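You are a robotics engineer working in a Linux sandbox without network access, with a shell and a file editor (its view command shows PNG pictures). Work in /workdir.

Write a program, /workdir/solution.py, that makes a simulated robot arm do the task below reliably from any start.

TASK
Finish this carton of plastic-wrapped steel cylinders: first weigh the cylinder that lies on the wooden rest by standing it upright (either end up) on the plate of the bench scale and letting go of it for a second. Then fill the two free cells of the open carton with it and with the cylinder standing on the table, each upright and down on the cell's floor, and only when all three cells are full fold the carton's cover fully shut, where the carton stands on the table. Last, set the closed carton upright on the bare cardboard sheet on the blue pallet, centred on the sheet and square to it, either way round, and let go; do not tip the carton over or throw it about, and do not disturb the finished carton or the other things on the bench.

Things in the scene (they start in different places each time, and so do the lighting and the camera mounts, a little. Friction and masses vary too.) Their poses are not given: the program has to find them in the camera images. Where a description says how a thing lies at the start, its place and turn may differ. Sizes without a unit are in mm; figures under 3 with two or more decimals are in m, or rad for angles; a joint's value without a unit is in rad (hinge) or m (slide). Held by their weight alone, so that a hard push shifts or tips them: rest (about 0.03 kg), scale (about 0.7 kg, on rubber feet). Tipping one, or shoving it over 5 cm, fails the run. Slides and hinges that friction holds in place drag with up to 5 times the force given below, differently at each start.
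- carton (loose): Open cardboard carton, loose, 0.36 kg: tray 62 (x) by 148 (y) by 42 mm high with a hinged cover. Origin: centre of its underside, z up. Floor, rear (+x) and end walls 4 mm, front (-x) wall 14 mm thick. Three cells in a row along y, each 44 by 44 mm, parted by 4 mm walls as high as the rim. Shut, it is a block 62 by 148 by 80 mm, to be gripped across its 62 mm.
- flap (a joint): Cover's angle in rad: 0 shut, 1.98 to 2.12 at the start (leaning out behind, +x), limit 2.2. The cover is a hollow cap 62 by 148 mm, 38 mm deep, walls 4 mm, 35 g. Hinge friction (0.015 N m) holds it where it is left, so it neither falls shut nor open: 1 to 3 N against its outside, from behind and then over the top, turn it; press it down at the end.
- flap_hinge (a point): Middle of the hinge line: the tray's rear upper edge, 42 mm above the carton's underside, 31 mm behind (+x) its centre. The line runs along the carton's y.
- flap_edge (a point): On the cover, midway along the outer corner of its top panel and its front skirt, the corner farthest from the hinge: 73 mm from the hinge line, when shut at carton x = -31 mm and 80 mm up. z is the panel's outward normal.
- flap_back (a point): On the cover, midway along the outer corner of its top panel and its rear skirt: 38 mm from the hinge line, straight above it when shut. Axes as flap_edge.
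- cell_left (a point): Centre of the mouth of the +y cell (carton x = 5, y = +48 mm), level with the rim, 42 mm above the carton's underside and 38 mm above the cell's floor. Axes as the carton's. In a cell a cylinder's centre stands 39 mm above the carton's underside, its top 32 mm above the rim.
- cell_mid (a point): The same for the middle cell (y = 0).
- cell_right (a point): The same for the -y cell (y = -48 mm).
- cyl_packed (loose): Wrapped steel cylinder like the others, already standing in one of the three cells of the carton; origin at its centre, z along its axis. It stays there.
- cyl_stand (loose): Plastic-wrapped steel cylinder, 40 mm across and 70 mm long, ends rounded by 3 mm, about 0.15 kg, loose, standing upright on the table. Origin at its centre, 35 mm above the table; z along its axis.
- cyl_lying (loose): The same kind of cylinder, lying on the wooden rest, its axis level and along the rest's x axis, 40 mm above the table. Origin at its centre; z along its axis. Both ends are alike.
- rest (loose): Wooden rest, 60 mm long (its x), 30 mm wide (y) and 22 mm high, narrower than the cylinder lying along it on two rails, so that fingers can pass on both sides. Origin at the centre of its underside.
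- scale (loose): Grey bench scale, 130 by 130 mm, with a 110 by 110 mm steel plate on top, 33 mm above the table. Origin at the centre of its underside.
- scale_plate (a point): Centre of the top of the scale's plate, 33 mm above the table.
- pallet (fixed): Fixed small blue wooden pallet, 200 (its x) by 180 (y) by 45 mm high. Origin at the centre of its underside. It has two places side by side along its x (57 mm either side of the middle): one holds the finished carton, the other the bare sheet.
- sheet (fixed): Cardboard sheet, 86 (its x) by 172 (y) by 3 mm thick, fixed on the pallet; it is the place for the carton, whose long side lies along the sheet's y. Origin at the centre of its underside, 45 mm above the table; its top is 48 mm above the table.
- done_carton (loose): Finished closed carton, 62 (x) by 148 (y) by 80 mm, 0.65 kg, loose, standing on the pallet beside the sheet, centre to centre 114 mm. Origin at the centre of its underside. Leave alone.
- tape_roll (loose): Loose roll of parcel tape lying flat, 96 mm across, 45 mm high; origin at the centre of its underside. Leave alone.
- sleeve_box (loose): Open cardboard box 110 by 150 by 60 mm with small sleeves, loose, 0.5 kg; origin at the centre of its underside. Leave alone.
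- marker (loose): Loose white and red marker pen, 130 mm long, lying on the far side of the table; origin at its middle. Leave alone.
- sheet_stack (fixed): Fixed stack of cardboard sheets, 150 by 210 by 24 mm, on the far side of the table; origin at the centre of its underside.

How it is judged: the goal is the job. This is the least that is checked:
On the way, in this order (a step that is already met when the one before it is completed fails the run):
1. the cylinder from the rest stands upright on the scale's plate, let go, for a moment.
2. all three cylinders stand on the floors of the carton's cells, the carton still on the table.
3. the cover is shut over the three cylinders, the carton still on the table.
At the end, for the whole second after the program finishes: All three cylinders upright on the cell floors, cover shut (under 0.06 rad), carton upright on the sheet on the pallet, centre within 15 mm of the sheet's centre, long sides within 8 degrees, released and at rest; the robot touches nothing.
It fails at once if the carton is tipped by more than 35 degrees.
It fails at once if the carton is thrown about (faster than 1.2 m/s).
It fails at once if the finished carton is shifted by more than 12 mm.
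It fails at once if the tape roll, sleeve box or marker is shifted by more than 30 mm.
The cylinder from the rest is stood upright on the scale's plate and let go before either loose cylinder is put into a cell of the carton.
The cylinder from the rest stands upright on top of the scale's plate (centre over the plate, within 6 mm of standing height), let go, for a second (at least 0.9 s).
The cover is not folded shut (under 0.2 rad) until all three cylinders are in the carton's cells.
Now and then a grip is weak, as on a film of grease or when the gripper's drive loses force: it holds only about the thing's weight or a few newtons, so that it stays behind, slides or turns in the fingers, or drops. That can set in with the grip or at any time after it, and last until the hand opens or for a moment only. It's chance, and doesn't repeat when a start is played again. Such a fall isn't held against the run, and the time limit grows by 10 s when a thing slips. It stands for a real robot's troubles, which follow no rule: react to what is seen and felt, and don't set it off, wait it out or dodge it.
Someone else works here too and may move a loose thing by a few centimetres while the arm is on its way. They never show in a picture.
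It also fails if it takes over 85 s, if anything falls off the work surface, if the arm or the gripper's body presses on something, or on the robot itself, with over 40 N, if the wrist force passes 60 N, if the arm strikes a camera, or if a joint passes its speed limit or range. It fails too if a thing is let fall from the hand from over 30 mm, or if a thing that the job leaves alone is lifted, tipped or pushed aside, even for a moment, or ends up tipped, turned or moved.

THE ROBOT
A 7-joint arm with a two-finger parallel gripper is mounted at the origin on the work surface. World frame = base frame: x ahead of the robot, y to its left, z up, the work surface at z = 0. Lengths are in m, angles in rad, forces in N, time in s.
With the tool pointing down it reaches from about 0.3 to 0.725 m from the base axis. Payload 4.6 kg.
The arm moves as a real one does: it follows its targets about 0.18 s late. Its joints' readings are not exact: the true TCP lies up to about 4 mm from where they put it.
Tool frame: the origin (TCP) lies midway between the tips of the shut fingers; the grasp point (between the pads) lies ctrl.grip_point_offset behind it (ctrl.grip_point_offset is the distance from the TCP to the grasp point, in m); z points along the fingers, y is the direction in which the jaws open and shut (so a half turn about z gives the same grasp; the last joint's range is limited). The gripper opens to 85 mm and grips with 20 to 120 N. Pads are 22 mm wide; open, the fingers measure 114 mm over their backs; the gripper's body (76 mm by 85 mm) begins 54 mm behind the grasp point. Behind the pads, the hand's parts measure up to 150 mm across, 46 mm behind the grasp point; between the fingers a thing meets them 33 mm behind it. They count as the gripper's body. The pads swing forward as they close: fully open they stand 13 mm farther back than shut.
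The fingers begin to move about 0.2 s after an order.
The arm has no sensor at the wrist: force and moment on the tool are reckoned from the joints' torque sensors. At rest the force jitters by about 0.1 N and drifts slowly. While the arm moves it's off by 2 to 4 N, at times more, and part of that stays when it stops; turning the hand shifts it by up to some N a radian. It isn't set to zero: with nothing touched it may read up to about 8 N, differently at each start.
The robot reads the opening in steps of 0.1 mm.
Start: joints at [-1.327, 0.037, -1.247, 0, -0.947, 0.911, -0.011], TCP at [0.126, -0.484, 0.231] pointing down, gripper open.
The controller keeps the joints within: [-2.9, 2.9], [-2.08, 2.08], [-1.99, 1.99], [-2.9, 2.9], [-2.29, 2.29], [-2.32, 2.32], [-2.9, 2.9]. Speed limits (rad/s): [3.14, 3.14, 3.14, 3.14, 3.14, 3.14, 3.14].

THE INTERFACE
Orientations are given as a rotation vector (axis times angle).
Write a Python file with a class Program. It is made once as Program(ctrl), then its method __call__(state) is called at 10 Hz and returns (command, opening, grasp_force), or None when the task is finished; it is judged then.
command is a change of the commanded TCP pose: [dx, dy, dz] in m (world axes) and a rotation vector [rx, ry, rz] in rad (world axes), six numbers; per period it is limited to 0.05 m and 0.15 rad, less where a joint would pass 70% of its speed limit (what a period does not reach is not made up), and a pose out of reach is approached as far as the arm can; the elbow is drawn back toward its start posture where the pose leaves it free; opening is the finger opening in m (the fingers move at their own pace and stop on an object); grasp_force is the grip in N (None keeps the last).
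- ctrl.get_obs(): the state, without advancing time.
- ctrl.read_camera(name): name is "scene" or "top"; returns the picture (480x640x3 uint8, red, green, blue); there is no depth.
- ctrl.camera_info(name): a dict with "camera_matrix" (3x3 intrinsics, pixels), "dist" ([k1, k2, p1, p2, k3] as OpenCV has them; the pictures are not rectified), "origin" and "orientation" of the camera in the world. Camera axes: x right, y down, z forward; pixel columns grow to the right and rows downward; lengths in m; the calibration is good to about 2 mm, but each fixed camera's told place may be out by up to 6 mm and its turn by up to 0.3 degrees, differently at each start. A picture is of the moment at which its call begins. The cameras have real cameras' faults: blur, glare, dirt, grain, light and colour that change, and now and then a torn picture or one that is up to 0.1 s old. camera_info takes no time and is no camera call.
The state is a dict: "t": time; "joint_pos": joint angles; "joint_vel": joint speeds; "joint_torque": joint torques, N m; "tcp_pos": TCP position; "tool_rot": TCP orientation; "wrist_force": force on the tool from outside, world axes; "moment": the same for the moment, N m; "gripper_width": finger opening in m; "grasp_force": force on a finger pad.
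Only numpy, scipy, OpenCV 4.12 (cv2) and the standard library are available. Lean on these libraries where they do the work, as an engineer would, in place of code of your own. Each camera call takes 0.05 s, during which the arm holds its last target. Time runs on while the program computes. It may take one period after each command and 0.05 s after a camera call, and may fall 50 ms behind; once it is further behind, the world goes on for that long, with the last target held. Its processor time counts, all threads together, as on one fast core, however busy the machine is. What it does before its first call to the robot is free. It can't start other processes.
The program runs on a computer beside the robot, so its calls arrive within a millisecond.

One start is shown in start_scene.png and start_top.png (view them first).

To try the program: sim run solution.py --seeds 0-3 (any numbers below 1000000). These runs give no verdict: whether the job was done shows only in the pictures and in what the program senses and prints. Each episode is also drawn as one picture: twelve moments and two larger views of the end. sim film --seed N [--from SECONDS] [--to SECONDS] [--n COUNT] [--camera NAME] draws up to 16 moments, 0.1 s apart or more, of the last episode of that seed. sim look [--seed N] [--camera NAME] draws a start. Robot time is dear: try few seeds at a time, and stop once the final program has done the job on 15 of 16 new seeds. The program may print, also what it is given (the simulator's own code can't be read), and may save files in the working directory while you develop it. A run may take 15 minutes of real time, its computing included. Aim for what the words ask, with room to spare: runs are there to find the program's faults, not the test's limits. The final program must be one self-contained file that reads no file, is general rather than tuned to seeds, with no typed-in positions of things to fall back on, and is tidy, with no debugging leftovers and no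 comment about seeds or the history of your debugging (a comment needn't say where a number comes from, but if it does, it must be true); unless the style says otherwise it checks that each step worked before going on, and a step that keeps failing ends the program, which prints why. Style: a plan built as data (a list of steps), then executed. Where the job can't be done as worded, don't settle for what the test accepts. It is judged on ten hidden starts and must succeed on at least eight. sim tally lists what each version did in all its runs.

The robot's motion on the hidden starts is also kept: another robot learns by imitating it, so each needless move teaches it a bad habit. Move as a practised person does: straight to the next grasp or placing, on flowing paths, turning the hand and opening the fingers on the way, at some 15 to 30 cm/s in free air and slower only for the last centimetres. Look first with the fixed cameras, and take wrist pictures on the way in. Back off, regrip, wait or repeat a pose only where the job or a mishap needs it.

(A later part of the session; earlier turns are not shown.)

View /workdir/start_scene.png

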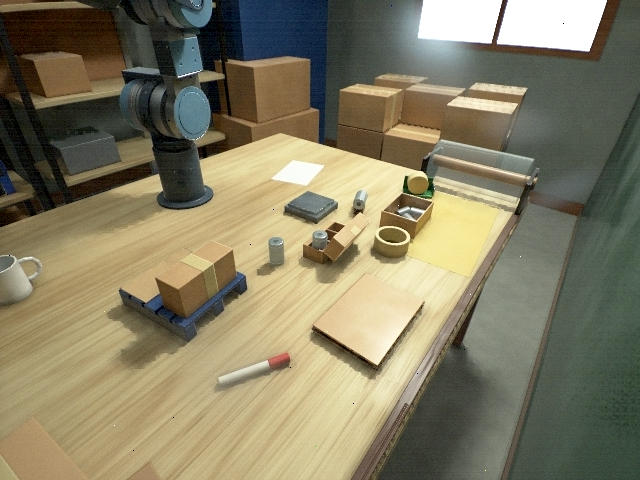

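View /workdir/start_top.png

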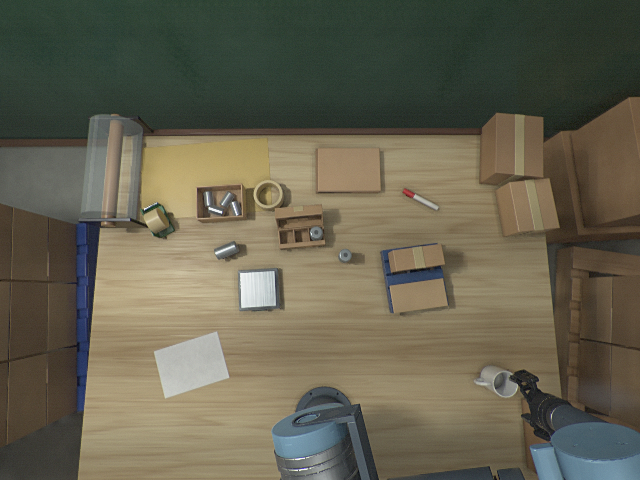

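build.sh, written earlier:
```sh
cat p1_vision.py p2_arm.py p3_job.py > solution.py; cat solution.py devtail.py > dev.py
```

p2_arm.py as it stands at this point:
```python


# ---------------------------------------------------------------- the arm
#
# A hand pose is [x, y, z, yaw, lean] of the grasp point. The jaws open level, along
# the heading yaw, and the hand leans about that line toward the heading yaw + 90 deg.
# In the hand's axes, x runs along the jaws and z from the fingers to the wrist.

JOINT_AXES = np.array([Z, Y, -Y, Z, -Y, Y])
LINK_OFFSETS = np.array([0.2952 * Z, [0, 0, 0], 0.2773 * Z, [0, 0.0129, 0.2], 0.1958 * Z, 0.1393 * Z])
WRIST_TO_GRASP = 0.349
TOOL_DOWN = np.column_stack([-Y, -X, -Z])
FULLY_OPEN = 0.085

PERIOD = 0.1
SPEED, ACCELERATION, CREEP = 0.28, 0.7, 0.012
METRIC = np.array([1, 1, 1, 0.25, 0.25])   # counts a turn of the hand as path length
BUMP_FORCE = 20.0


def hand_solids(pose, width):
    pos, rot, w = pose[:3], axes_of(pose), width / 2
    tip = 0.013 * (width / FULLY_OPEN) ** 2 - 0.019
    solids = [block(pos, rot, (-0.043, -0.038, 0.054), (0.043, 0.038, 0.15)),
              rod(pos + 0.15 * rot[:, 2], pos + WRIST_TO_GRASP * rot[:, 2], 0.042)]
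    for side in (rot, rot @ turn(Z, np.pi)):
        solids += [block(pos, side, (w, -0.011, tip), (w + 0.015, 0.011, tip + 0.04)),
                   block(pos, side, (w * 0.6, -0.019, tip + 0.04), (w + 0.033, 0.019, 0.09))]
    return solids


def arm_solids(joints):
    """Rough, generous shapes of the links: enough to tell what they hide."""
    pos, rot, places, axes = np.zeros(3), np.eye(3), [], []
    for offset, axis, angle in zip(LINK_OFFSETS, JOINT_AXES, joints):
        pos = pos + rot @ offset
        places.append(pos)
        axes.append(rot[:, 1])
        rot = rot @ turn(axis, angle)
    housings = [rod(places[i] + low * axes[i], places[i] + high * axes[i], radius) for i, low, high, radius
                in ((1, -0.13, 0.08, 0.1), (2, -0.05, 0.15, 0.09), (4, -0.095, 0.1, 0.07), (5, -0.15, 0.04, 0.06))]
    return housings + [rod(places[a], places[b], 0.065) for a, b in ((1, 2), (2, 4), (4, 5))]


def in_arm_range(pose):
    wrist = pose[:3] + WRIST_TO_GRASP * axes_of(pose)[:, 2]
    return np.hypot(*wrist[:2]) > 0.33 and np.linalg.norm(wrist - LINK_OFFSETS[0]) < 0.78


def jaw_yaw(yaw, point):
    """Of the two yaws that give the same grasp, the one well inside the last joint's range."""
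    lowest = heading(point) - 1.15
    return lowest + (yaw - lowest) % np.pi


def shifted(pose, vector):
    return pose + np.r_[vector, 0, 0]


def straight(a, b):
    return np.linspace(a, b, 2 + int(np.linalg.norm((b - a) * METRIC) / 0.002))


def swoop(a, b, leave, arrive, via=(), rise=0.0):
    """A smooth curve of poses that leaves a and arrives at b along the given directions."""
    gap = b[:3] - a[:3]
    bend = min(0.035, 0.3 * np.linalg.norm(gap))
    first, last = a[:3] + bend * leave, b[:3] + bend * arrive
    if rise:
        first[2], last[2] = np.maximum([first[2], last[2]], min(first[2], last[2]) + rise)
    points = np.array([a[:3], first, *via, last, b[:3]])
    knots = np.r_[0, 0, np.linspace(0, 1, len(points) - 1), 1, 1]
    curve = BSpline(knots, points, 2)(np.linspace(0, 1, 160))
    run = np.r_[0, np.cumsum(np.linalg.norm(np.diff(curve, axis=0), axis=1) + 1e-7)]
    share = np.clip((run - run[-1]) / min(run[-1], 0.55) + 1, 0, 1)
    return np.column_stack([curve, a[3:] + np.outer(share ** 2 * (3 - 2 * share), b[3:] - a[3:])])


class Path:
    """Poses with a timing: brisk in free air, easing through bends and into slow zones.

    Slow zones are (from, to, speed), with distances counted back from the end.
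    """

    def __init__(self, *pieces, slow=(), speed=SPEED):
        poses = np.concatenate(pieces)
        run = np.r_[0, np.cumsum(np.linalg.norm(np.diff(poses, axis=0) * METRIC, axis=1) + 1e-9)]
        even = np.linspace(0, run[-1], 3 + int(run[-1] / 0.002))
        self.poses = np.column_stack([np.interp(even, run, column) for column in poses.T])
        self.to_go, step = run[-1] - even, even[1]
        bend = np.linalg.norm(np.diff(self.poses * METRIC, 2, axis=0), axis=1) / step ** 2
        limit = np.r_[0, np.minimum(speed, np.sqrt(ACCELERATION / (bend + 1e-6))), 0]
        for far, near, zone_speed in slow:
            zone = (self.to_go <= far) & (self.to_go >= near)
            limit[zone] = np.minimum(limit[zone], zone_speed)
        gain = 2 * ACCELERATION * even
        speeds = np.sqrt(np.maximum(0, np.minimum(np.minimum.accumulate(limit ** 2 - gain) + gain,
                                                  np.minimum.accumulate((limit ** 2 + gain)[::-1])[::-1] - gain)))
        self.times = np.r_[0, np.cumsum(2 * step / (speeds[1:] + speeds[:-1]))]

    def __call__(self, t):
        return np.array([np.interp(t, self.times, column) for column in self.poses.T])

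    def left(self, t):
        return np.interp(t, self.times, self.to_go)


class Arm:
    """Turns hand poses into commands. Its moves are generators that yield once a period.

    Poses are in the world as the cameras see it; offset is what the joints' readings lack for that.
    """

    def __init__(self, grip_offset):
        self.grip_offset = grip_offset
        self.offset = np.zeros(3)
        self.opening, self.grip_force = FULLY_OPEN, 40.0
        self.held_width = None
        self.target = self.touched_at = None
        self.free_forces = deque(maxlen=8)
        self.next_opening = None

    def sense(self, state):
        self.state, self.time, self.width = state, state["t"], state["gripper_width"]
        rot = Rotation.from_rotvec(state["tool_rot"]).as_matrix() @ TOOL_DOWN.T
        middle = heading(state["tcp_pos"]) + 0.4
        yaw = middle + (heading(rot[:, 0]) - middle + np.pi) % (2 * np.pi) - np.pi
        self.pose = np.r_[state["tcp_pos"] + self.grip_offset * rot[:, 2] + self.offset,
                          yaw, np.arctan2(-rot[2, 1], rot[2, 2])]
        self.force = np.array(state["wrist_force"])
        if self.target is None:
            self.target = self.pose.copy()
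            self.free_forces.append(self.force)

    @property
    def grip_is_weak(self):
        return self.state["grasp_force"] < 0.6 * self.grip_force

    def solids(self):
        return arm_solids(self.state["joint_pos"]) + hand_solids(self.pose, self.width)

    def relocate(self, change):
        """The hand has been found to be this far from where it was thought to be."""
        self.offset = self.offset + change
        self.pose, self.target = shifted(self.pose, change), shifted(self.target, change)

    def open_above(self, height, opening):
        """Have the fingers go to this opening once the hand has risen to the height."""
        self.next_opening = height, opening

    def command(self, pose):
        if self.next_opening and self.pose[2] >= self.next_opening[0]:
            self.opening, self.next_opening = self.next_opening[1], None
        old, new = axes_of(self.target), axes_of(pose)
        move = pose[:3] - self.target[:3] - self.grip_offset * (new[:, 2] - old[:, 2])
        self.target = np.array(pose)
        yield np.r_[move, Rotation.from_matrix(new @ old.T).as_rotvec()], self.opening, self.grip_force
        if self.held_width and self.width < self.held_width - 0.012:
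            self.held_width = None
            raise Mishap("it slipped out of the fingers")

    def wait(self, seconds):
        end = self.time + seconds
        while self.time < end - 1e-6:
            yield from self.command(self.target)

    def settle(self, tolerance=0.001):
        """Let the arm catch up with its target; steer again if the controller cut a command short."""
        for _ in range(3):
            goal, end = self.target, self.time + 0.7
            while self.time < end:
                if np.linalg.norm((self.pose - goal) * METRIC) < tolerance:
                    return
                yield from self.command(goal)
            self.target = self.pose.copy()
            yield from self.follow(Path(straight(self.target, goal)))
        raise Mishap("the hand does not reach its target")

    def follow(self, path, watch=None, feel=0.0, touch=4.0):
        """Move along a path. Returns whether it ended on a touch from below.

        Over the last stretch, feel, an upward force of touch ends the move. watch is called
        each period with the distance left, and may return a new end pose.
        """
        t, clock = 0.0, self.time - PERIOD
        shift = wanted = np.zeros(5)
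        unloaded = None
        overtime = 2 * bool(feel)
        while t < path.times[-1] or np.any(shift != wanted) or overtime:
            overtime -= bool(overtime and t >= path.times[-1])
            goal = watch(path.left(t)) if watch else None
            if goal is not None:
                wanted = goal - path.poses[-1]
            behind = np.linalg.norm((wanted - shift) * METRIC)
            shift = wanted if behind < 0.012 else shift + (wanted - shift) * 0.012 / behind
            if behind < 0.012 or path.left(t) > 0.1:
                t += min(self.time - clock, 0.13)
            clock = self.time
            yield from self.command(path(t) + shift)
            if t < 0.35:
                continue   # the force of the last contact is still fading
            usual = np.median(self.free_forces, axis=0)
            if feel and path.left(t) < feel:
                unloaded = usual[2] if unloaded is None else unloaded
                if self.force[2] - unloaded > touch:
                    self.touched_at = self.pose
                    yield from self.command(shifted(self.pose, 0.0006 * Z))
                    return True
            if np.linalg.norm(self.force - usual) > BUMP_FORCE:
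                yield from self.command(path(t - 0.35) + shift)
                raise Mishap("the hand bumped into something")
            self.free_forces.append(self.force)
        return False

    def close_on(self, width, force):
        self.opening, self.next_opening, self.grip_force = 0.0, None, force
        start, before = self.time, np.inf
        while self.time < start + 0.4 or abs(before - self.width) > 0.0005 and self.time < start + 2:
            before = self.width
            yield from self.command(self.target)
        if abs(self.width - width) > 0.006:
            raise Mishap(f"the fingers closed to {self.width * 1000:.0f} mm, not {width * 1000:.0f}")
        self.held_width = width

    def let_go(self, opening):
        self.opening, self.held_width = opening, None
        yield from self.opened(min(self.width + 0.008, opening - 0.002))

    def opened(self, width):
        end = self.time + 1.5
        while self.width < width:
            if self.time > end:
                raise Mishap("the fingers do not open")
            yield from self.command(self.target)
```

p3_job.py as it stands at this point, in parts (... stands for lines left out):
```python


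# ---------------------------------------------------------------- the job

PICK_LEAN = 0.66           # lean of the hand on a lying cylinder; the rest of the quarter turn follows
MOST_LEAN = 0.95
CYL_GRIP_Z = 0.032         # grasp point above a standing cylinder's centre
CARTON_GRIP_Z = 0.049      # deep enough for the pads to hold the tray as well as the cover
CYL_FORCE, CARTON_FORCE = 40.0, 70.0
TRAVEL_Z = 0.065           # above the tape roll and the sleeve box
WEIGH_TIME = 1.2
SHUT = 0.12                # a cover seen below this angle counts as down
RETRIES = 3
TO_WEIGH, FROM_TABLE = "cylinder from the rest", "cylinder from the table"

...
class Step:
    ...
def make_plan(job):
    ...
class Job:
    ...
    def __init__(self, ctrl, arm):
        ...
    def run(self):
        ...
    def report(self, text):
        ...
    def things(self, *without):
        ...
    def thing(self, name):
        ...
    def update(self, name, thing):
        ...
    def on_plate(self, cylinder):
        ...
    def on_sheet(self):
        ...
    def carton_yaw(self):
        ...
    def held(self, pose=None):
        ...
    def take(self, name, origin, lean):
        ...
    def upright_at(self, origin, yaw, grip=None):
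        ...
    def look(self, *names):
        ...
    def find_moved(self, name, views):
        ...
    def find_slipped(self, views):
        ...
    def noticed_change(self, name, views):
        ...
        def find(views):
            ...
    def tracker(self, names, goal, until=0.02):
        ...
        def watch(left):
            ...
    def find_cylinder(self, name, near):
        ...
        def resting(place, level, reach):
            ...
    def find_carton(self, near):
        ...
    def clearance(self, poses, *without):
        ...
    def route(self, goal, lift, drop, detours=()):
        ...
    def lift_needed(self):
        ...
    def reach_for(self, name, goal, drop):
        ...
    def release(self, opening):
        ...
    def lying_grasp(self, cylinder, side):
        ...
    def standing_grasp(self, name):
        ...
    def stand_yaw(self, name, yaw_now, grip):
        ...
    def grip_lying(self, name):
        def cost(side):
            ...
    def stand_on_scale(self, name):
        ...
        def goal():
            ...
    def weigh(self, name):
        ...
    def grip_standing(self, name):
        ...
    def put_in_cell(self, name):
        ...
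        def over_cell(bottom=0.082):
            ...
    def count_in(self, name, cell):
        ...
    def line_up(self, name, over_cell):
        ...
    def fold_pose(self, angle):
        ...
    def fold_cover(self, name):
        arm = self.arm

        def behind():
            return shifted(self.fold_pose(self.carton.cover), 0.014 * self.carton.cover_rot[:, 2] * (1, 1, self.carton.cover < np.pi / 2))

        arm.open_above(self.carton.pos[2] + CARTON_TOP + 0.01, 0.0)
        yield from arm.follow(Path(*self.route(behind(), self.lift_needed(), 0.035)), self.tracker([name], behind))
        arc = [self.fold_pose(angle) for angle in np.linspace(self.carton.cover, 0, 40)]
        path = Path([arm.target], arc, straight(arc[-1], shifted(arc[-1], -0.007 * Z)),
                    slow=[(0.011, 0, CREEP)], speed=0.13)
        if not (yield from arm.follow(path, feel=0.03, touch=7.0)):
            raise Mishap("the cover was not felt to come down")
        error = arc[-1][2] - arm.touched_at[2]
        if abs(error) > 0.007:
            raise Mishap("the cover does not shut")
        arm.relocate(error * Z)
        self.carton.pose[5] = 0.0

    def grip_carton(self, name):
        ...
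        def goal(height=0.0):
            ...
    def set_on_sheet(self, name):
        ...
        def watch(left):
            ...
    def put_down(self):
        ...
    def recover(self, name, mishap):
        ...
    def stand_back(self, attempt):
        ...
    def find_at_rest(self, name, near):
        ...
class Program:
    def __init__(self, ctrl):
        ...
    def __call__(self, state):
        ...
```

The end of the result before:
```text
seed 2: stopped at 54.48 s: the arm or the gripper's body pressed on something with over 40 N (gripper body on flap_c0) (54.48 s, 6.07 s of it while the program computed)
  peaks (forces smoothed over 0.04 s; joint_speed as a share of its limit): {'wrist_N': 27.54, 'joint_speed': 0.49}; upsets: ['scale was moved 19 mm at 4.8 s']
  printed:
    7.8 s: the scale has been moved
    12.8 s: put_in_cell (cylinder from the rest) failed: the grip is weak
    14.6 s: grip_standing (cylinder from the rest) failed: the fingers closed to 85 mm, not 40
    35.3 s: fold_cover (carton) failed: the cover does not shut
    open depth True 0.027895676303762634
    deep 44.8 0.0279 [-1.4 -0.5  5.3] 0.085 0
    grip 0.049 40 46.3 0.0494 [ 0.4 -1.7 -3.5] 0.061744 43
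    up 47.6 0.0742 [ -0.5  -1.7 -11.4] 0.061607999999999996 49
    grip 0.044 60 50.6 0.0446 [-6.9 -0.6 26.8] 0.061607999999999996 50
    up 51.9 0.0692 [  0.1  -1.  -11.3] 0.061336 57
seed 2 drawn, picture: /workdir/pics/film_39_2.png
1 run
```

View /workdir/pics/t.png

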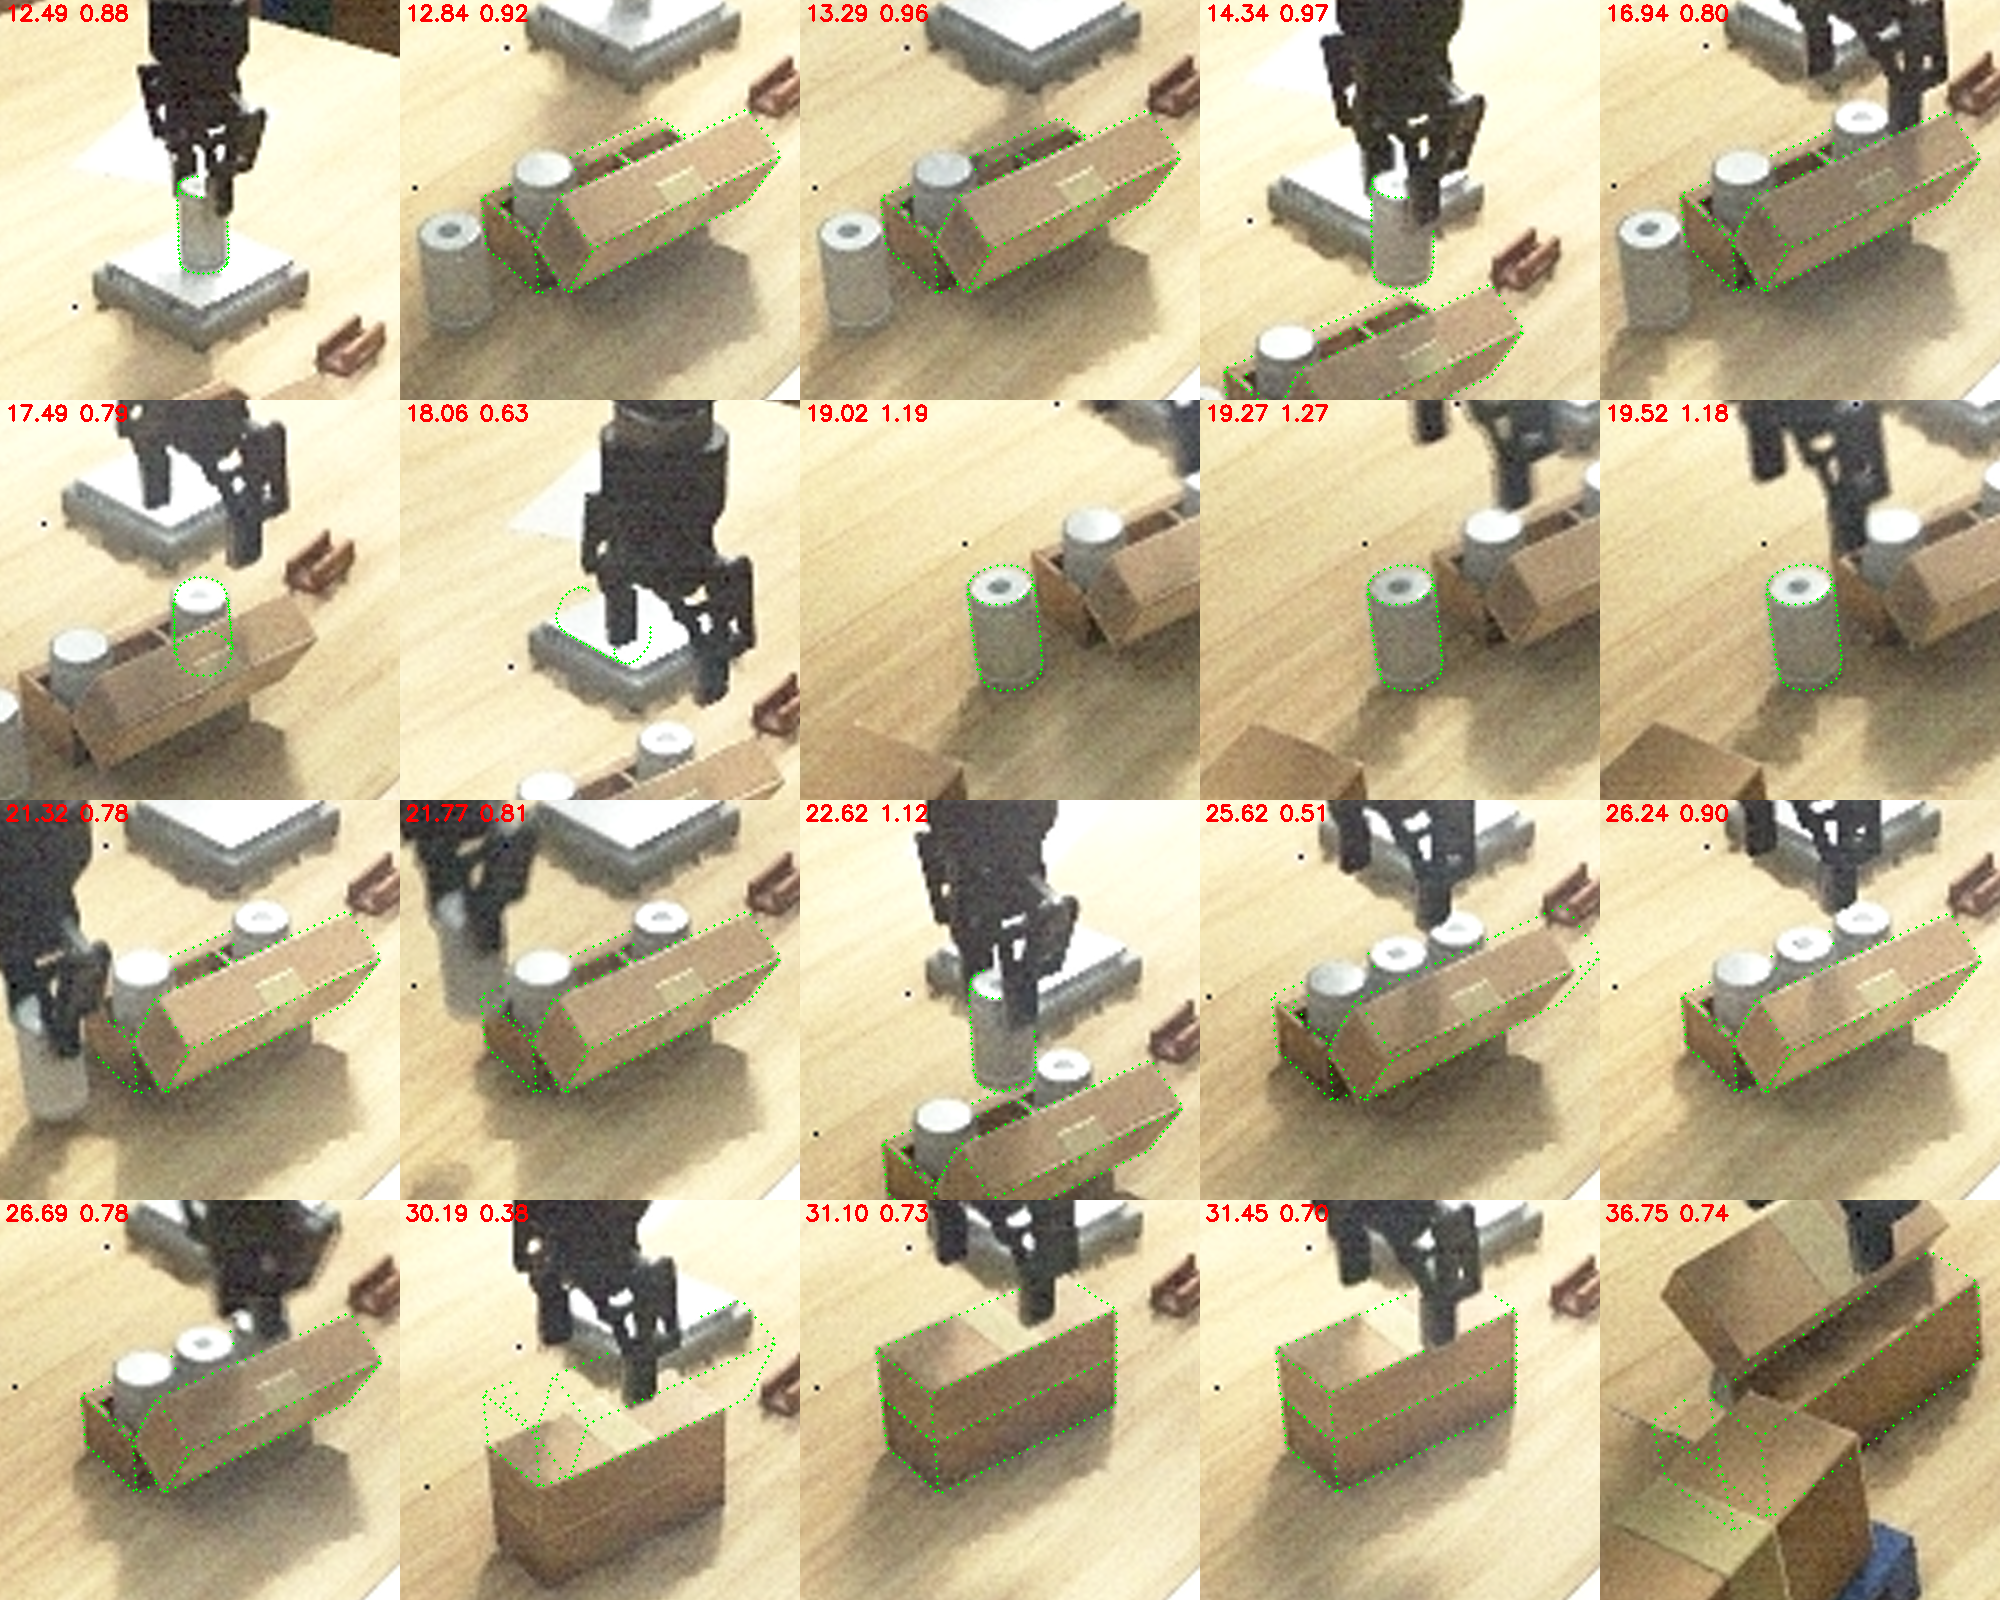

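```bash
cd /workdir; rm logs/383685.pkl; python3 show.py 383685 s 32.3 35.5; python3 show.py 383685 s 45.8 55;  sim film --seed 2 --from 47.5 --to 51.8 --n 2
```

```bash
cd /workdir; sleep 20; f=$(ls -t pics/part_*_2.png | head -1); python3 -c "
import cv2;a=cv2.imread('$f');print(a.shape);h,w=a.shape[:2];w//=2 if w<1000 else 1
cv2.imwrite('pics/t.png',cv2.resize(a,None,fx=1900/a.shape[1],fy=1900/a.shape[1],interpolation=cv2.INTER_CUBIC))"
```

View /workdir/pics/t.png

```text
32.37 fold_cove [478.7  27.5  72.8  -7.2   0.1] [-0.1  0.2  3.2] [-0.4 -0.8 -0.9] [ 0.2 -0.9] 51.0 0
32.52 fold_cove [478.8  27.5  72.8  -7.2   0.1] [-0.2  0.2 18.2] [-1.  -0.9 -0.9] [ 0.3 -1.2] 52.0 0
32.62 fold_cove [478.7  27.5  74.6  -7.2   0.1] [ 1.3  0.  32.5] [-1.1 -1.3 -2.8] [ 0.2 -2. ] 52.0 0
32.72 fold_cove [478.6  27.5  83.5  -7.2   0.1] [ 8.8 -0.9 36.3] [-0.1 -0.  -3.7] [-0.4 -2.2] 52.0 0
32.87 fold_cove [480.6  27.3 101.1  -7.2   0.1] [27.9 -3.4 31.6] [-1.1 -0.9 -2.9] [ 0.1 -2.1] 52.0 0
32.97 fold_cove [485.4  26.7 112.5  -7.2   0.1] [48.9 -5.9 26.2] [-2.7 -0.7 -3.3] [-0.2 -2.4] 52.0 0
33.07 fold_cove [498.2  25.1 124.1  -7.2   0.1] [60.4 -7.3 15.8] [-2.3 -0.3 -2.8] [-0.3 -2.3] 52.0 0
33.17 fold_cove [518.5  22.7 133.3  -7.2   0.1] [57.1 -7.   2.5] [-2.4  0.5 -2.6] [-0.7 -3. ] 38.8 0
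33.27 fold_cove [540.7  19.9 137.9  -7.2   0.1] [ 44.2  -5.4 -10.5] [-1.2 -0.8 -1.8] [-0.1 -2.5] 23.7 0
33.42 fold_cove [566.   16.5 137.   -7.2   0.1] [ 22.7  -2.5 -27.5] [-1.2 -0.3 -1.5] [-0.2 -2.4] 1.4 0
33.52 fold_cove [576.5  15.1 131.7  -7.2   0.1] [ 12.1  -1.  -39.5] [-1.5 -0.6 -0.4] [ 0.  -1.9] 0.0 0
33.67 fold_cove [585.1  13.9 116.1  -7.2   0.1] [  3.6   0.1 -36.3] [-0.6 -1.3 -0.5] [ 0.4 -1.2] 0.0 0
33.77 fold_cove [587.8  13.7 103.9  -7.2   0.1] [  0.8   0.3 -26. ] [-0.4 -0.6 -0.4] [ 0.2 -0.7] 0.0 0
33.87 fold_cove [588.3  13.7  91.1  -7.2   0.1] [ -3.1   0.8 -13.2] [-0.8 -1.2 -1.1] [ 0.4 -0.6] 0.0 0
33.97 fold_cove [588.   13.8  83.5  -7.2   0.1] [-10.4   1.6  -5.6] [ 0.2 -1.2 -2.1] [ 0.2 -1.3] 0.0 0
34.07 fold_cove [586.4  13.8  79.9  -7.2   0. ] [-13.1   2.2   3. ] [ 1.3 -0.4 -0.9] [ 0.  -0.3] 0.0 0
34.17 fold_cove [582.   14.1  79.2  -7.2   0. ] [-16.1   2.8  13.7] [ 0.4 -1.3 -2.4] [ 0.2 -1.4] 0.0 0
34.27 fold_cove [577.3  14.9  82.   -7.2   0. ] [-20.7   3.2  19.9] [ 5.4 -2.2 -2.3] [-0.7 -6.8] -0.0 2
34.37 fold_cove [571.2  15.8  88.5  -7.2   0. ] [-24.6   3.5  21.5] [ 4.  -0.7 -1.9] [-1.3 -8.5] -0.0 2
34.47 fold_cove [563.2  17.   96.6  -7.2   0. ] [-27.7   3.8  20.1] [ 4.4 -2.1 -2.1] [-1.8 -8.6] -0.0 2
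34.57 fold_cove [553.6  18.2 104.6  -7.2   0. ] [-30.3   4.1  16.2] [ 2.5 -0.7 -4.5] [-0.8 -3.8] -0.0 0
34.67 fold_cove [543.1  19.5 111.6  -7.2   0. ] [-32.6   4.4  10.5] [ 2.4 -0.8 -4.3] [-0.5 -4.1] -0.0 0
34.77 fold_cove [531.9  21.  117.2  -7.2   0. ] [-34.2   4.6   3.6] [ 1.5 -1.2 -2.8] [-0.2 -3.7] -0.0 0
34.87 fold_cove [519.8  22.5 120.5  -7.2   0. ] [-34.4   4.6  -3.6] [ 2.4 -1.8 -2.1] [ 0. -3.] -0.0 0
34.97 fold_cove [507.3  24.1 121.1  -7.2   0. ] [-33.1   4.4 -10.7] [ 0.8 -1.1 -1. ] [-0.  -3.4] -0.0 1
35.07 fold_cove [495.1  25.7 119.4  -7.2   0. ] [-28.9   3.9 -15.8] [ 1.4 -1.1  2.9] [-0. -1.] -0.0 2
35.17 fold_cove [483.3  27.2 115.2  -7.2   0. ] [0.  0.  0.6] [-2.5 -0.2  8.6] [1.  6.1] 0.0 4
35.27 recover [474.9  28.2 110.6  -7.2   0. ] [0. 0. 0.] [-0.8 -0.3  0.8] [1.3 2.3] 0.0 1
35.37 recover [476.5  28.3 111.5  -7.2   0. ] [-1.6 -0.1  2.6] [-0.1 -2.  -2.5] [ 0.4 -2.3] 0.0 0
35.47 recover [477.1  28.4 112.2  -7.2   0. ] [-2.2 -0.2 11.6] [-1.  -1.5 -2.7] [ 0.2 -2.4] 0.0 0
45.82 grip_cart [471.4  28.   48.7  -5.1   0.1] [-0.1  0.4  0.3] [ 0.1 -0.3 -3.8] [-0.4 -3. ] 85.0 0
45.92 grip_cart [471.3  28.   49.   -5.1   0.1] [-0.   0.3  0. ] [-0.4 -0.5 -3.8] [-0.3 -3. ] 72.8 0
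46.02 grip_cart [471.4  28.   49.3  -5.1   0.1] [-0.1  0.3 -0.3] [-2.2 -1.9  0.1] [-2.  -0.2] 61.7 42
46.12 grip_cart [471.4  28.   49.4  -5.1   0.1] [-0.1  0.4 -0.4] [ 0.3 -1.6 -3.4] [-0.7 -4.2] 61.7 43
46.22 grip_cart [471.4  28.   49.4  -5.1   0.1] [-0.1  0.3 -0.4] [ 0.3 -1.7 -3.3] [-0.7 -4.1] 61.7 43
46.32 grip_cart [471.4  28.   49.4  -5.1   0.1] [-0.1  0.4  3.1] [ 0.4 -1.7 -3.5] [-0.7 -4.3] 61.7 43
46.47 grip_cart [471.4  28.   49.5  -5.1   0.1] [-0.1  0.3 15.4] [ 1.8 -1.3 -9.9] [ 0.2 -4.2] 61.6 45
46.57 grip_cart [470.5  28.   51.4  -5.1   0.1] [ 0.8  0.4 21.1] [ -1.6  -0.7 -12.1] [-0.2 -1.8] 61.6 45
46.67 grip_cart [470.7  28.   58.4  -5.1   0.1] [ 0.6  0.3 15.6] [ -0.7  -0.3 -10.4] [-0.5 -1.3] 61.6 46
46.77 grip_cart [471.4  28.1  66.2  -5.1   0. ] [-0.1  0.3  7.8] [ -0.3  -0.5 -10.7] [-0.2 -3. ] 61.6 50
46.87 grip_cart [471.5  28.1  70.9  -5.1   0. ] [-0.2  0.3  3.1] [  0.4  -0.3 -10.8] [-0.3 -2.6] 61.6 49
46.97 grip_cart [471.3  28.1  72.9  -5.1   0. ] [-0.   0.3  1.1] [ -0.3  -1.9 -11. ] [ 0.5 -2.6] 61.6 49
47.07 grip_cart [471.3  28.1  73.6  -5.1   0. ] [0.  0.2 0.4] [ -0.   -1.2 -11.5] [ 0.1 -2.6] 61.6 49
47.17 grip_cart [471.3  28.1  73.9  -5.1   0. ] [0.1 0.2 0.1] [ -0.9  -1.6 -12.1] [ 0.1 -3.3] 61.6 49
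47.27 grip_cart [471.3  28.1  74.1  -5.1   0. ] [ 0.   0.2 -0.1] [ -0.6  -1.4 -11.8] [-0. -3.] 61.6 49
47.37 grip_cart [471.3  28.1  74.1  -5.1   0. ] [ 0.   0.2 -0.1] [ -0.4  -1.9 -11.7] [ 0.3 -2.8] 61.6 49
47.47 grip_cart [471.3  28.1  74.2  -5.1   0. ] [ 0.   0.2 -0.2] [ -0.4  -1.7 -11.5] [ 0.2 -2.7] 61.6 49
47.57 grip_cart [471.3  28.1  74.2  -5.1   0. ] [ 0.   0.2 -1.5] [ -0.5  -1.7 -11.4] [ 0.3 -2.7] 61.6 49
47.72 grip_cart [471.3  28.1  74.2  -5.1   0. ] [ 0.   0.2 -4.2] [ -0.4  -1.8 -11.4] [ 0.3 -2.6] 61.6 49
47.82 grip_cart [471.3  28.1  74.2  -5.1   0. ] [ 0.   0.2 -6.7] [ -0.6  -1.7 -10.9] [ 0.2 -2.5] 61.6 49
47.92 grip_cart [471.3  28.1  72.6  -5.1   0. ] [-0.   0.2 -7.6] [ 0.6 -0.2 -9.6] [-0.2 -1. ] 61.6 49
48.02 grip_cart [471.4  28.1  70.   -5.1   0. ] [-0.1  0.2 -7.5] [ 0.5 -0.9 -8.9] [ 0.3 -0.5] 61.6 49
48.12 grip_cart [471.3  28.1  67.4  -5.1   0. ] [ 0.   0.2 -7.4] [ 0.5 -0.6 -9. ] [ 0.1 -0.5] 61.6 49
48.22 grip_cart [472.   28.2  65.1  -5.1   0. ] [-0.7  0.2 -7.6] [ 2.3 -1.4 -2.9] [-1.2 -5.1] 61.6 49
48.32 grip_cart [472.1  28.2  62.7  -5.1   0. ] [-0.8  0.2 -7.7] [ 1.9 -0.8 -2.4] [-0.3 -4.8] 61.6 47
48.42 grip_cart [471.8  28.2  60.   -5.1   0. ] [-0.5  0.2 -7.3] [ 3.5 -1.4 -2. ] [ 0.2 -4.1] 61.6 46
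48.52 grip_cart [471.6  28.1  57.4  -5.1   0. ] [-0.3  0.2 -6. ] [ 2.  -1.9 -1.6] [ 0.4 -4.7] 61.6 45
48.62 grip_cart [471.5  28.1  54.9  -5.1   0. ] [-0.2  0.2 -3.9] [ 2.7 -1.3 -2.3] [ 0.1 -5. ] 61.6 45
48.72 grip_cart [471.5  28.1  53.1  -5.1   0. ] [-0.1  0.2 -2.1] [ 3.1 -1.2 -1.7] [-0.4 -4.8] 61.6 45
48.82 grip_cart [471.5  28.1  52.1  -5.1   0. ] [-0.2  0.2 -1.1] [ 2.7 -0.8 -0.8] [-0.5 -5.2] 61.6 45
48.92 grip_cart [471.5  28.1  51.7  -5.1   0. ] [-0.2  0.2 -0.7] [ 2.7 -0.2 -0. ] [-0.6 -5.3] 61.6 45
49.02 grip_cart [471.5  28.1  51.5  -5.1   0. ] [-0.2  0.2 -0.5] [ 2.9 -0.2  0.2] [-0.5 -5.4] 61.6 45
49.12 grip_cart [471.5  28.1  51.4  -5.1   0. ] [-0.2  0.2 -0.4] [ 2.9 -0.1 -0.1] [-0.4 -5.9] 61.6 45
49.22 grip_cart [471.2  28.1  51.1  -5.1   0. ] [ 0.2  0.2 -0.1] [-0.1 -0.5 -0.9] [ 0.1 -0.6] 74.4 0
49.32 grip_cart [471.2  28.1  51.1  -5.1   0. ] [ 0.2  0.2 -0.1] [-0.1 -0.4 -1.1] [ 0.1 -0.7] 84.9 0
49.42 grip_cart [471.1  28.1  51.1  -5.1   0. ] [ 0.2  0.2 -0.1] [-0.1 -0.5 -1.2] [ 0.  -0.8] 85.0 0
49.52 grip_cart [471.1  28.1  51.1  -5.1   0. ] [ 0.2  0.2 -1.7] [ 0.1 -0.5 -1.1] [ 0.1 -0.8] 85.0 0
49.62 grip_cart [471.   28.1  50.9  -5.1   0. ] [ 0.3  0.2 -4.5] [ 0.2 -0.  -0.8] [-0.1 -0.6] 85.0 0
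49.72 grip_cart [470.8  28.1  50.   -5.1   0. ] [ 0.5  0.2 -5.6] [ 0.2 -0.1 -1.4] [-0.1 -1.1] 85.0 0
49.82 grip_cart [471.1  28.1  48.2  -5.1   0. ] [ 0.3  0.2 -4.2] [ 0.1  0.4 -0.8] [-0.3 -0.5] 85.0 0
49.92 grip_cart [471.1  28.1  46.2  -5.1   0. ] [ 0.2  0.2 -2.2] [ 0.4 -0.7 -0.7] [ 0.2 -0.3] 85.0 0
50.02 grip_cart [471.2  28.1  45.   -5.1   0. ] [ 0.2  0.2 -1. ] [-0.5 -1.3 -0.3] [ 0.5 -0.3] 85.0 0
50.12 grip_cart [471.2  28.1  44.5  -5.1   0. ] [ 0.1  0.2 -0.5] [-0.5 -1.  -0.4] [ 0.4 -0.4] 85.0 0
50.22 grip_cart [471.3  28.1  44.4  -5.1   0. ] [ 0.   0.2 -0.4] [-0.2 -0.9 -0.4] [ 0.3 -0.3] 72.8 0
50.32 grip_cart [471.9  28.1  44.6  -5.1   0. ] [-0.6  0.2 -0.6] [-9.9 -0.8 28. ] [-1.8 14.4] 61.6 48
50.42 grip_cart [471.8  28.2  44.6  -5.1   0. ] [-0.5  0.2 -0.6] [-6.8 -0.6 26.7] [-0.8  7.8] 61.6 50
50.52 grip_cart [471.9  28.2  44.6  -5.1   0. ] [-0.5  0.2 -0.6] [-6.7 -0.7 26.7] [-0.9  7.9] 61.6 50
50.62 grip_cart [471.8  28.2  44.6  -5.1   0. ] [-0.5  0.2  2.9] [-6.9 -0.6 26.8] [-0.9  7.9] 61.6 50
50.77 grip_cart [471.8  28.2  44.7  -5.1   0. ] [-0.5  0.2 15.2] [-5.4 -0.4 16.6] [-0.9  6.7] 61.5 52
50.87 grip_cart [471.3  28.1  45.7  -5.1   0. ] [ 0.1  0.2 21.8] [ -0.2   0.  -10.5] [ 0.  -1.3] 61.3 57
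50.97 grip_cart [470.4  28.1  52.3  -5.1   0.1] [ 0.9  0.2 16.7] [ -0.4  -0.5 -11.2] [-0.2 -2.1] 61.3 57
51.07 grip_cart [471.2  28.1  60.5  -5.1   0. ] [0.1 0.2 8.5] [ -0.7  -0.4 -11.5] [-0.4 -3.8] 61.3 57
51.17 grip_cart [471.5  28.1  65.6  -5.1   0. ] [-0.2  0.2  3.4] [ -0.7  -0.1 -10.8] [-0.3 -3.2] 61.3 57
51.27 grip_cart [471.4  28.1  67.7  -5.1   0. ] [-0.1  0.2  1.3] [ -0.1  -0.2 -12.5] [-0.6 -3.8] 61.3 57
51.37 grip_cart [471.3  28.1  68.5  -5.1   0. ] [0.  0.2 0.5] [  0.2  -0.2 -12. ] [-0.5 -3.1] 61.3 57
51.47 grip_cart [471.3  28.1  68.9  -5.1   0. ] [0.  0.2 0.1] [  0.8  -1.  -10.9] [ 0.1 -2.1] 61.3 57
51.57 grip_cart [471.3  28.1  69.   -5.1   0. ] [ 0.   0.2 -0. ] [  1.   -0.9 -11.1] [-0.1 -2.2] 61.3 57
51.67 grip_cart [471.3  28.1  69.1  -5.1   0. ] [ 0.   0.2 -0.1] [  0.5  -1.1 -10.9] [ 0.1 -2.3] 61.3 57
51.77 grip_cart [471.3  28.1  69.2  -5.1   0. ] [ 0.   0.2 -0.2] [  0.2  -1.1 -11.2] [ 0.  -2.7] 61.3 57
51.87 grip_cart [471.3  28.1  69.2  -5.1   0. ] [-0.   0.2 -1.5] [  0.1  -1.  -11.3] [-0.1 -2.7] 61.3 57
52.02 grip_cart [471.3  28.1  69.2  -5.1   0. ] [ 0.   0.2 -4.2] [  0.2  -0.9 -11.1] [-0.2 -2.5] 61.3 57
52.12 grip_cart [471.3  28.1  69.2  -5.1   0. ] [-0.   0.2 -6.7] [  0.4  -0.8 -10.5] [-0.1 -2.4] 61.3 57
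52.22 grip_cart [471.3  28.1  67.6  -5.1   0. ] [-0.   0.2 -7.6] [ -0.2  -0.6 -10.3] [-0.  -2.1] 61.3 57
52.32 grip_cart [471.4  28.1  65.   -5.1   0. ] [-0.1  0.2 -7.5] [-1.  -1.2 -8.5] [ 0.4 -1.1] 61.3 57
52.42 grip_cart [471.3  28.1  62.4  -5.1   0. ] [ 0.   0.2 -7.3] [-0.2 -1.  -8.7] [ 0.3 -0.7] 61.3 57
52.52 grip_cart [471.3  28.1  59.7  -5.1   0. ] [ 0.   0.2 -7.2] [-0.2 -1.3 -7.9] [ 0.5 -0.2] 61.3 57
52.62 grip_cart [471.3  28.2  57.2  -5.1   0. ] [ 0.   0.2 -7.2] [ 0.  -0.4 -8.3] [ 0.2 -0.6] 61.3 57
52.72 grip_cart [471.3  28.2  54.6  -5.1   0. ] [ 0.   0.2 -7. ] [-1.1 -1.6 -8. ] [ 0.7 -0.6] 61.3 57
52.82 grip_cart [471.3  28.2  52.1  -5.1   0. ] [-0.   0.2 -5.7] [-0.5 -1.3 -8.9] [ 0.4 -1.2] 61.3 57
52.92 grip_cart [471.3  28.2  49.8  -5.1   0. ] [ 0.   0.2 -3.8] [-0.7 -1.3 -8.4] [ 0.5 -0.8] 61.3 57
53.02 grip_cart [471.3  28.2  48.   -5.1   0. ] [ 0.   0.2 -2. ] [ 0.  -0.9 -8.3] [ 0.3 -0.5] 61.3 57
53.12 grip_cart [471.3  28.2  47.   -5.1   0. ] [ 0.   0.2 -1. ] [-0.4 -0.  -8.3] [-0.  -0.6] 61.3 57
53.22 grip_cart [471.3  28.2  46.6  -5.1   0. ] [-0.   0.2 -0.6] [-0.1 -0.5 -8.6] [ 0.1 -0.8] 61.3 57
53.32 grip_cart [471.3  28.2  46.4  -5.1   0. ] [-0.   0.2 -0.4] [-0.4 -0.3 -8.8] [-0. -1.] 61.3 57
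53.42 grip_cart [471.4  28.2  46.3  -5.1   0. ] [-0.   0.2 -0.3] [-0.2 -0.2 -9.1] [-0.  -1.2] 61.3 57
53.52 grip_cart [471.5  28.2  46.3  -5.1   0. ] [-0.2  0.1 -0.3] [-0.3 -0.5 -1.8] [ 0.  -1.9] 74.1 0
53.62 grip_cart [471.5  28.2  46.3  -5.1   0. ] [-0.2  0.2 -0.3] [-0.7 -0.3 -1.8] [-0.1 -1.7] 84.7 0
53.72 grip_cart [471.5  28.2  46.3  -5.1   0. ] [-0.2  0.1 -0.3] [-0.7 -0.2 -1.7] [-0.1 -1.5] 85.0 0
53.82 grip_cart [471.5  28.2  46.3  -5.1   0. ] [-0.2  0.2 -2.1] [-0.7 -0.2 -1.6] [-0.1 -1.4] 85.0 0
53.92 grip_cart [471.6  28.2  46.3  -5.1   0. ] [-0.3  0.1 -5.1] [-0.8 -0.3 -1.5] [-0.1 -1.4] 85.0 0
54.02 grip_cart [471.7  28.2  45.5  -5.1   0. ] [-0.4  0.1 -5.5] [-1.  -1.1 -0.5] [ 0.4 -0.9] 85.0 0
picture: /workdir/pics/part_2_2.png
```

```text
(450, 1200, 3)
```

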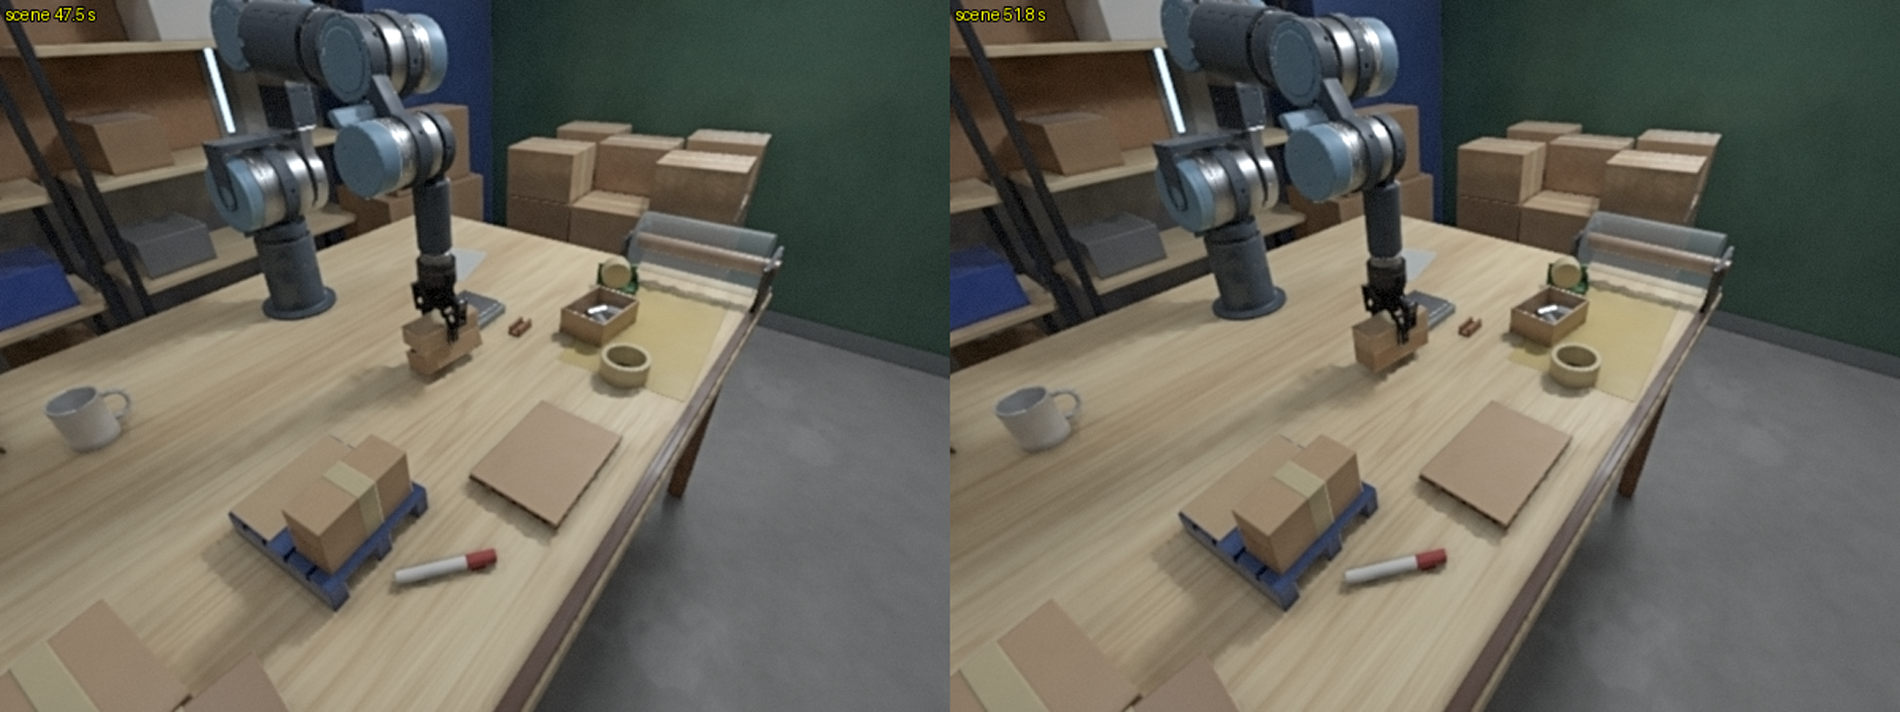

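```bash
cd /workdir; python3 - <<'E'
s=open('p2_arm.py').read()
a=s.index("        start, before = self.time, np.inf"); b=s.index("        if abs(self.width - width)")
s=s[:a]+'''        for period in range(20):
            before = self.width
            yield from self.command(self.target)
            if period > 3 and abs(before - self.width) < 0.0005:
                break
'''+s[b:]
open('p2_arm.py','w').write(s)
s=open('p3_job.py').read()
s=s.replace("arm.follow(path, feel=0.03, touch=7.0)","arm.follow(path, feel=0.009, touch=8.0)")
s=s.replace("CARTON_GRIP_Z = 0.049 ","CARTON_GRIP_Z = 0.047 ").replace("40.0, 70.0","40.0, 60.0")
open('p3_job.py','w').write(s)
E
sh build.sh; cp dev.py exp2.py; cat >> exp2.py <<'E'
def sos(self,name):
    arm=self.arm; base=arm.target.copy()
    def snap(tag): print(tag,round(arm.time,1),arm.pose[2].round(4),arm.force.round(1),arm.width,round(arm.state['grasp_force']))
    yield from arm.let_go(.075)
    for z,f in ((.0475,60),(.0465,60),(.0455,60),(.0465,90),(.0465,35),(.0475,110)):
        g=base.copy(); g[2]=z
        yield from arm.follow(Path(straight(arm.target,g),speed=.03));  yield from arm.wait(.2)
        yield from arm.close_on(.062,f); snap('grip %.4f %d'%(g[2],f))
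        yield from arm.follow(Path(straight(g,shifted(g,.022*Z)))); yield from arm.wait(.5); snap('  up')
        r=yield from arm.follow(Path(straight(arm.target,shifted(g,-.001*Z)),speed=.02,slow=[(.003,0,.008)]),feel=.03,touch=3)
        print('  sag',r and round((arm.touched_at[2]-z)*1e3,1))
        yield from arm.follow(Path(straight(arm.target,shifted(g,.001*Z)),speed=.03)); yield from arm.wait(.1)
        yield from arm.let_go(.075)
Job.set_on_sheet=sos
E
sim run exp2.py --seeds 2,4
```

```text
seed 2: ran (52.8 s, 0.45 s of it while the program computed)
  peaks (forces smoothed over 0.04 s; joint_speed as a share of its limit): {'wrist_N': 26.44, 'joint_speed': 0.49}; upsets: ['scale was moved 19 mm at 4.3 s']
  printed:
    7.2 s: the scale has been moved
    grip 0.0475 60 29.4 0.0478 [-1.8 -1.4  2.6] 0.061336 64
      up 30.3 0.0696 [ -0.   -0.6 -11.2] 0.0612 67
      sag 0.3
    grip 0.0465 60 33.5 0.0469 [-6.7 -1.9 17.5] 0.061336 60
      up 34.4 0.0685 [  0.3  -0.8 -12. ] 0.0612 67
      sag 1.6
    grip 0.0455 60 37.3 0.046 [-6.8 -1.6 21.4] 0.061336 57
      up 38.2 0.0675 [ -0.4  -1.1 -12.1] 0.0612 64
      sag 0.7
    grip 0.0465 90 41.1 0.0471 [ 0.1 -0.5 -2.1] 0.060927999999999996 96
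      up 42.0 0.0686 [ -1.4  -0.6 -11.6] 0.060927999999999996 98
      sag 0.7
    grip 0.0465 35 44.9 0.0472 [-6.9 -0.3 17.3] 0.061607999999999996 35
      up 45.8 0.0685 [  0.3  -1.3 -11.5] 0.061607999999999996 42
      sag 7.8
    grip 0.0475 110 48.5 0.048 [-6.8 -2.2 25. ] 0.060792 112
      up 49.4 0.0695 [ -0.1  -1.  -12.3] 0.060656 120
      sag 0.8
    51.5 s: done
    key 383685 0.8:grip_lying 6.1:stand_on_scale 9.9:weigh 11.3:rel[0.7 1.4 0. ] 11.3:grip_standing 12.1:rel[ 1.5 -0.2  0. ] 12.1:put_in_cell 13.8:rel[-0.7 -1.8  0. ] 15.8:grip_standing 18.6:rel[-0.5  0.1  0. ] 18.6:put_in_cell 20.3:rel[-0.4  0.6  0. ] 22.4:fold_cover 25.9:rel[0.  0.  0.5] 25.9:grip_carton offset [0.6 0.2 0.5]
seed 4: ran (57.64 s, 1.59 s of it while the program computed)
  peaks (forces smoothed over 0.04 s; joint_speed as a share of its limit): {'wrist_N': 24.34, 'joint_speed': 0.37}
  printed:
    16.0 s: the cylinder from the rest caught on the rim
    25.9 s: put_in_cell (cylinder from the table) failed: it stands on the rim
    grip 0.0475 60 34.3 0.0477 [-2.9  0.1  2.9] 0.0612 64
      up 35.2 0.0696 [-2.1  0.2 -9.8] 0.0612 68
      sag 0.2
    grip 0.0465 60 38.4 0.0469 [-6.8 -1.  16.6] 0.061336 61
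      up 39.3 0.0685 [-1.9  0.7 -9.8] 0.0612 66
      sag 0.6
    grip 0.0455 60 42.4 0.0459 [-10.9   0.2  23.4] 0.061336 58
      up 43.3 0.0675 [ -2.2   0.6 -11.3] 0.0612 65
      sag 4.0
    grip 0.0465 90 46.1 0.0471 [-4.  -1.3 20.1] 0.060927999999999996 92
      up 47.0 0.0685 [-2.1  0.2 -9.9] 0.060792 101
      sag 5.8
    grip 0.0465 35 49.7 0.0471 [-2.8 -0.7 13.8] 0.061607999999999996 36
      up 50.6 0.0685 [ -1.5   0.6 -11.6] 0.061607999999999996 45
      sag 5.8
    grip 0.0475 110 53.3 0.0483 [-1.3  2.1 23.6] 0.060792 119
      up 54.2 0.0695 [ -2.5   0.8 -10.3] 0.060656 120
      sag 1.0
    56.3 s: done
    key 374967 1.1:grip_lying 6.7:stand_on_scale 10.8:weigh 12.2:rel[-2.1 -0.7  0. ] 12.2:grip_standing 13.0:rel[ 0.7 -0.   0. ] 13.0:put_in_cell 14.9:rel[-4.5  5.6  0. ] 16.7:rel[ 0.6 -1.5  0. ] 18.7:grip_standing 21.8:rel[-1.5  0.1  0. ] 21.8:put_in_cell 23.8:rel[ 5.  -2.9  0. ] 25.9:recover 27.3:fold_cover 30.9:rel[0.  0.  0.4] 30.9:grip_carton offset [-1.7  0.6  0.4]
seed 2 drawn, picture: /workdir/pics/film_41_2.png
seed 4 drawn, picture: /workdir/pics/film_41_4.png
2 run
```

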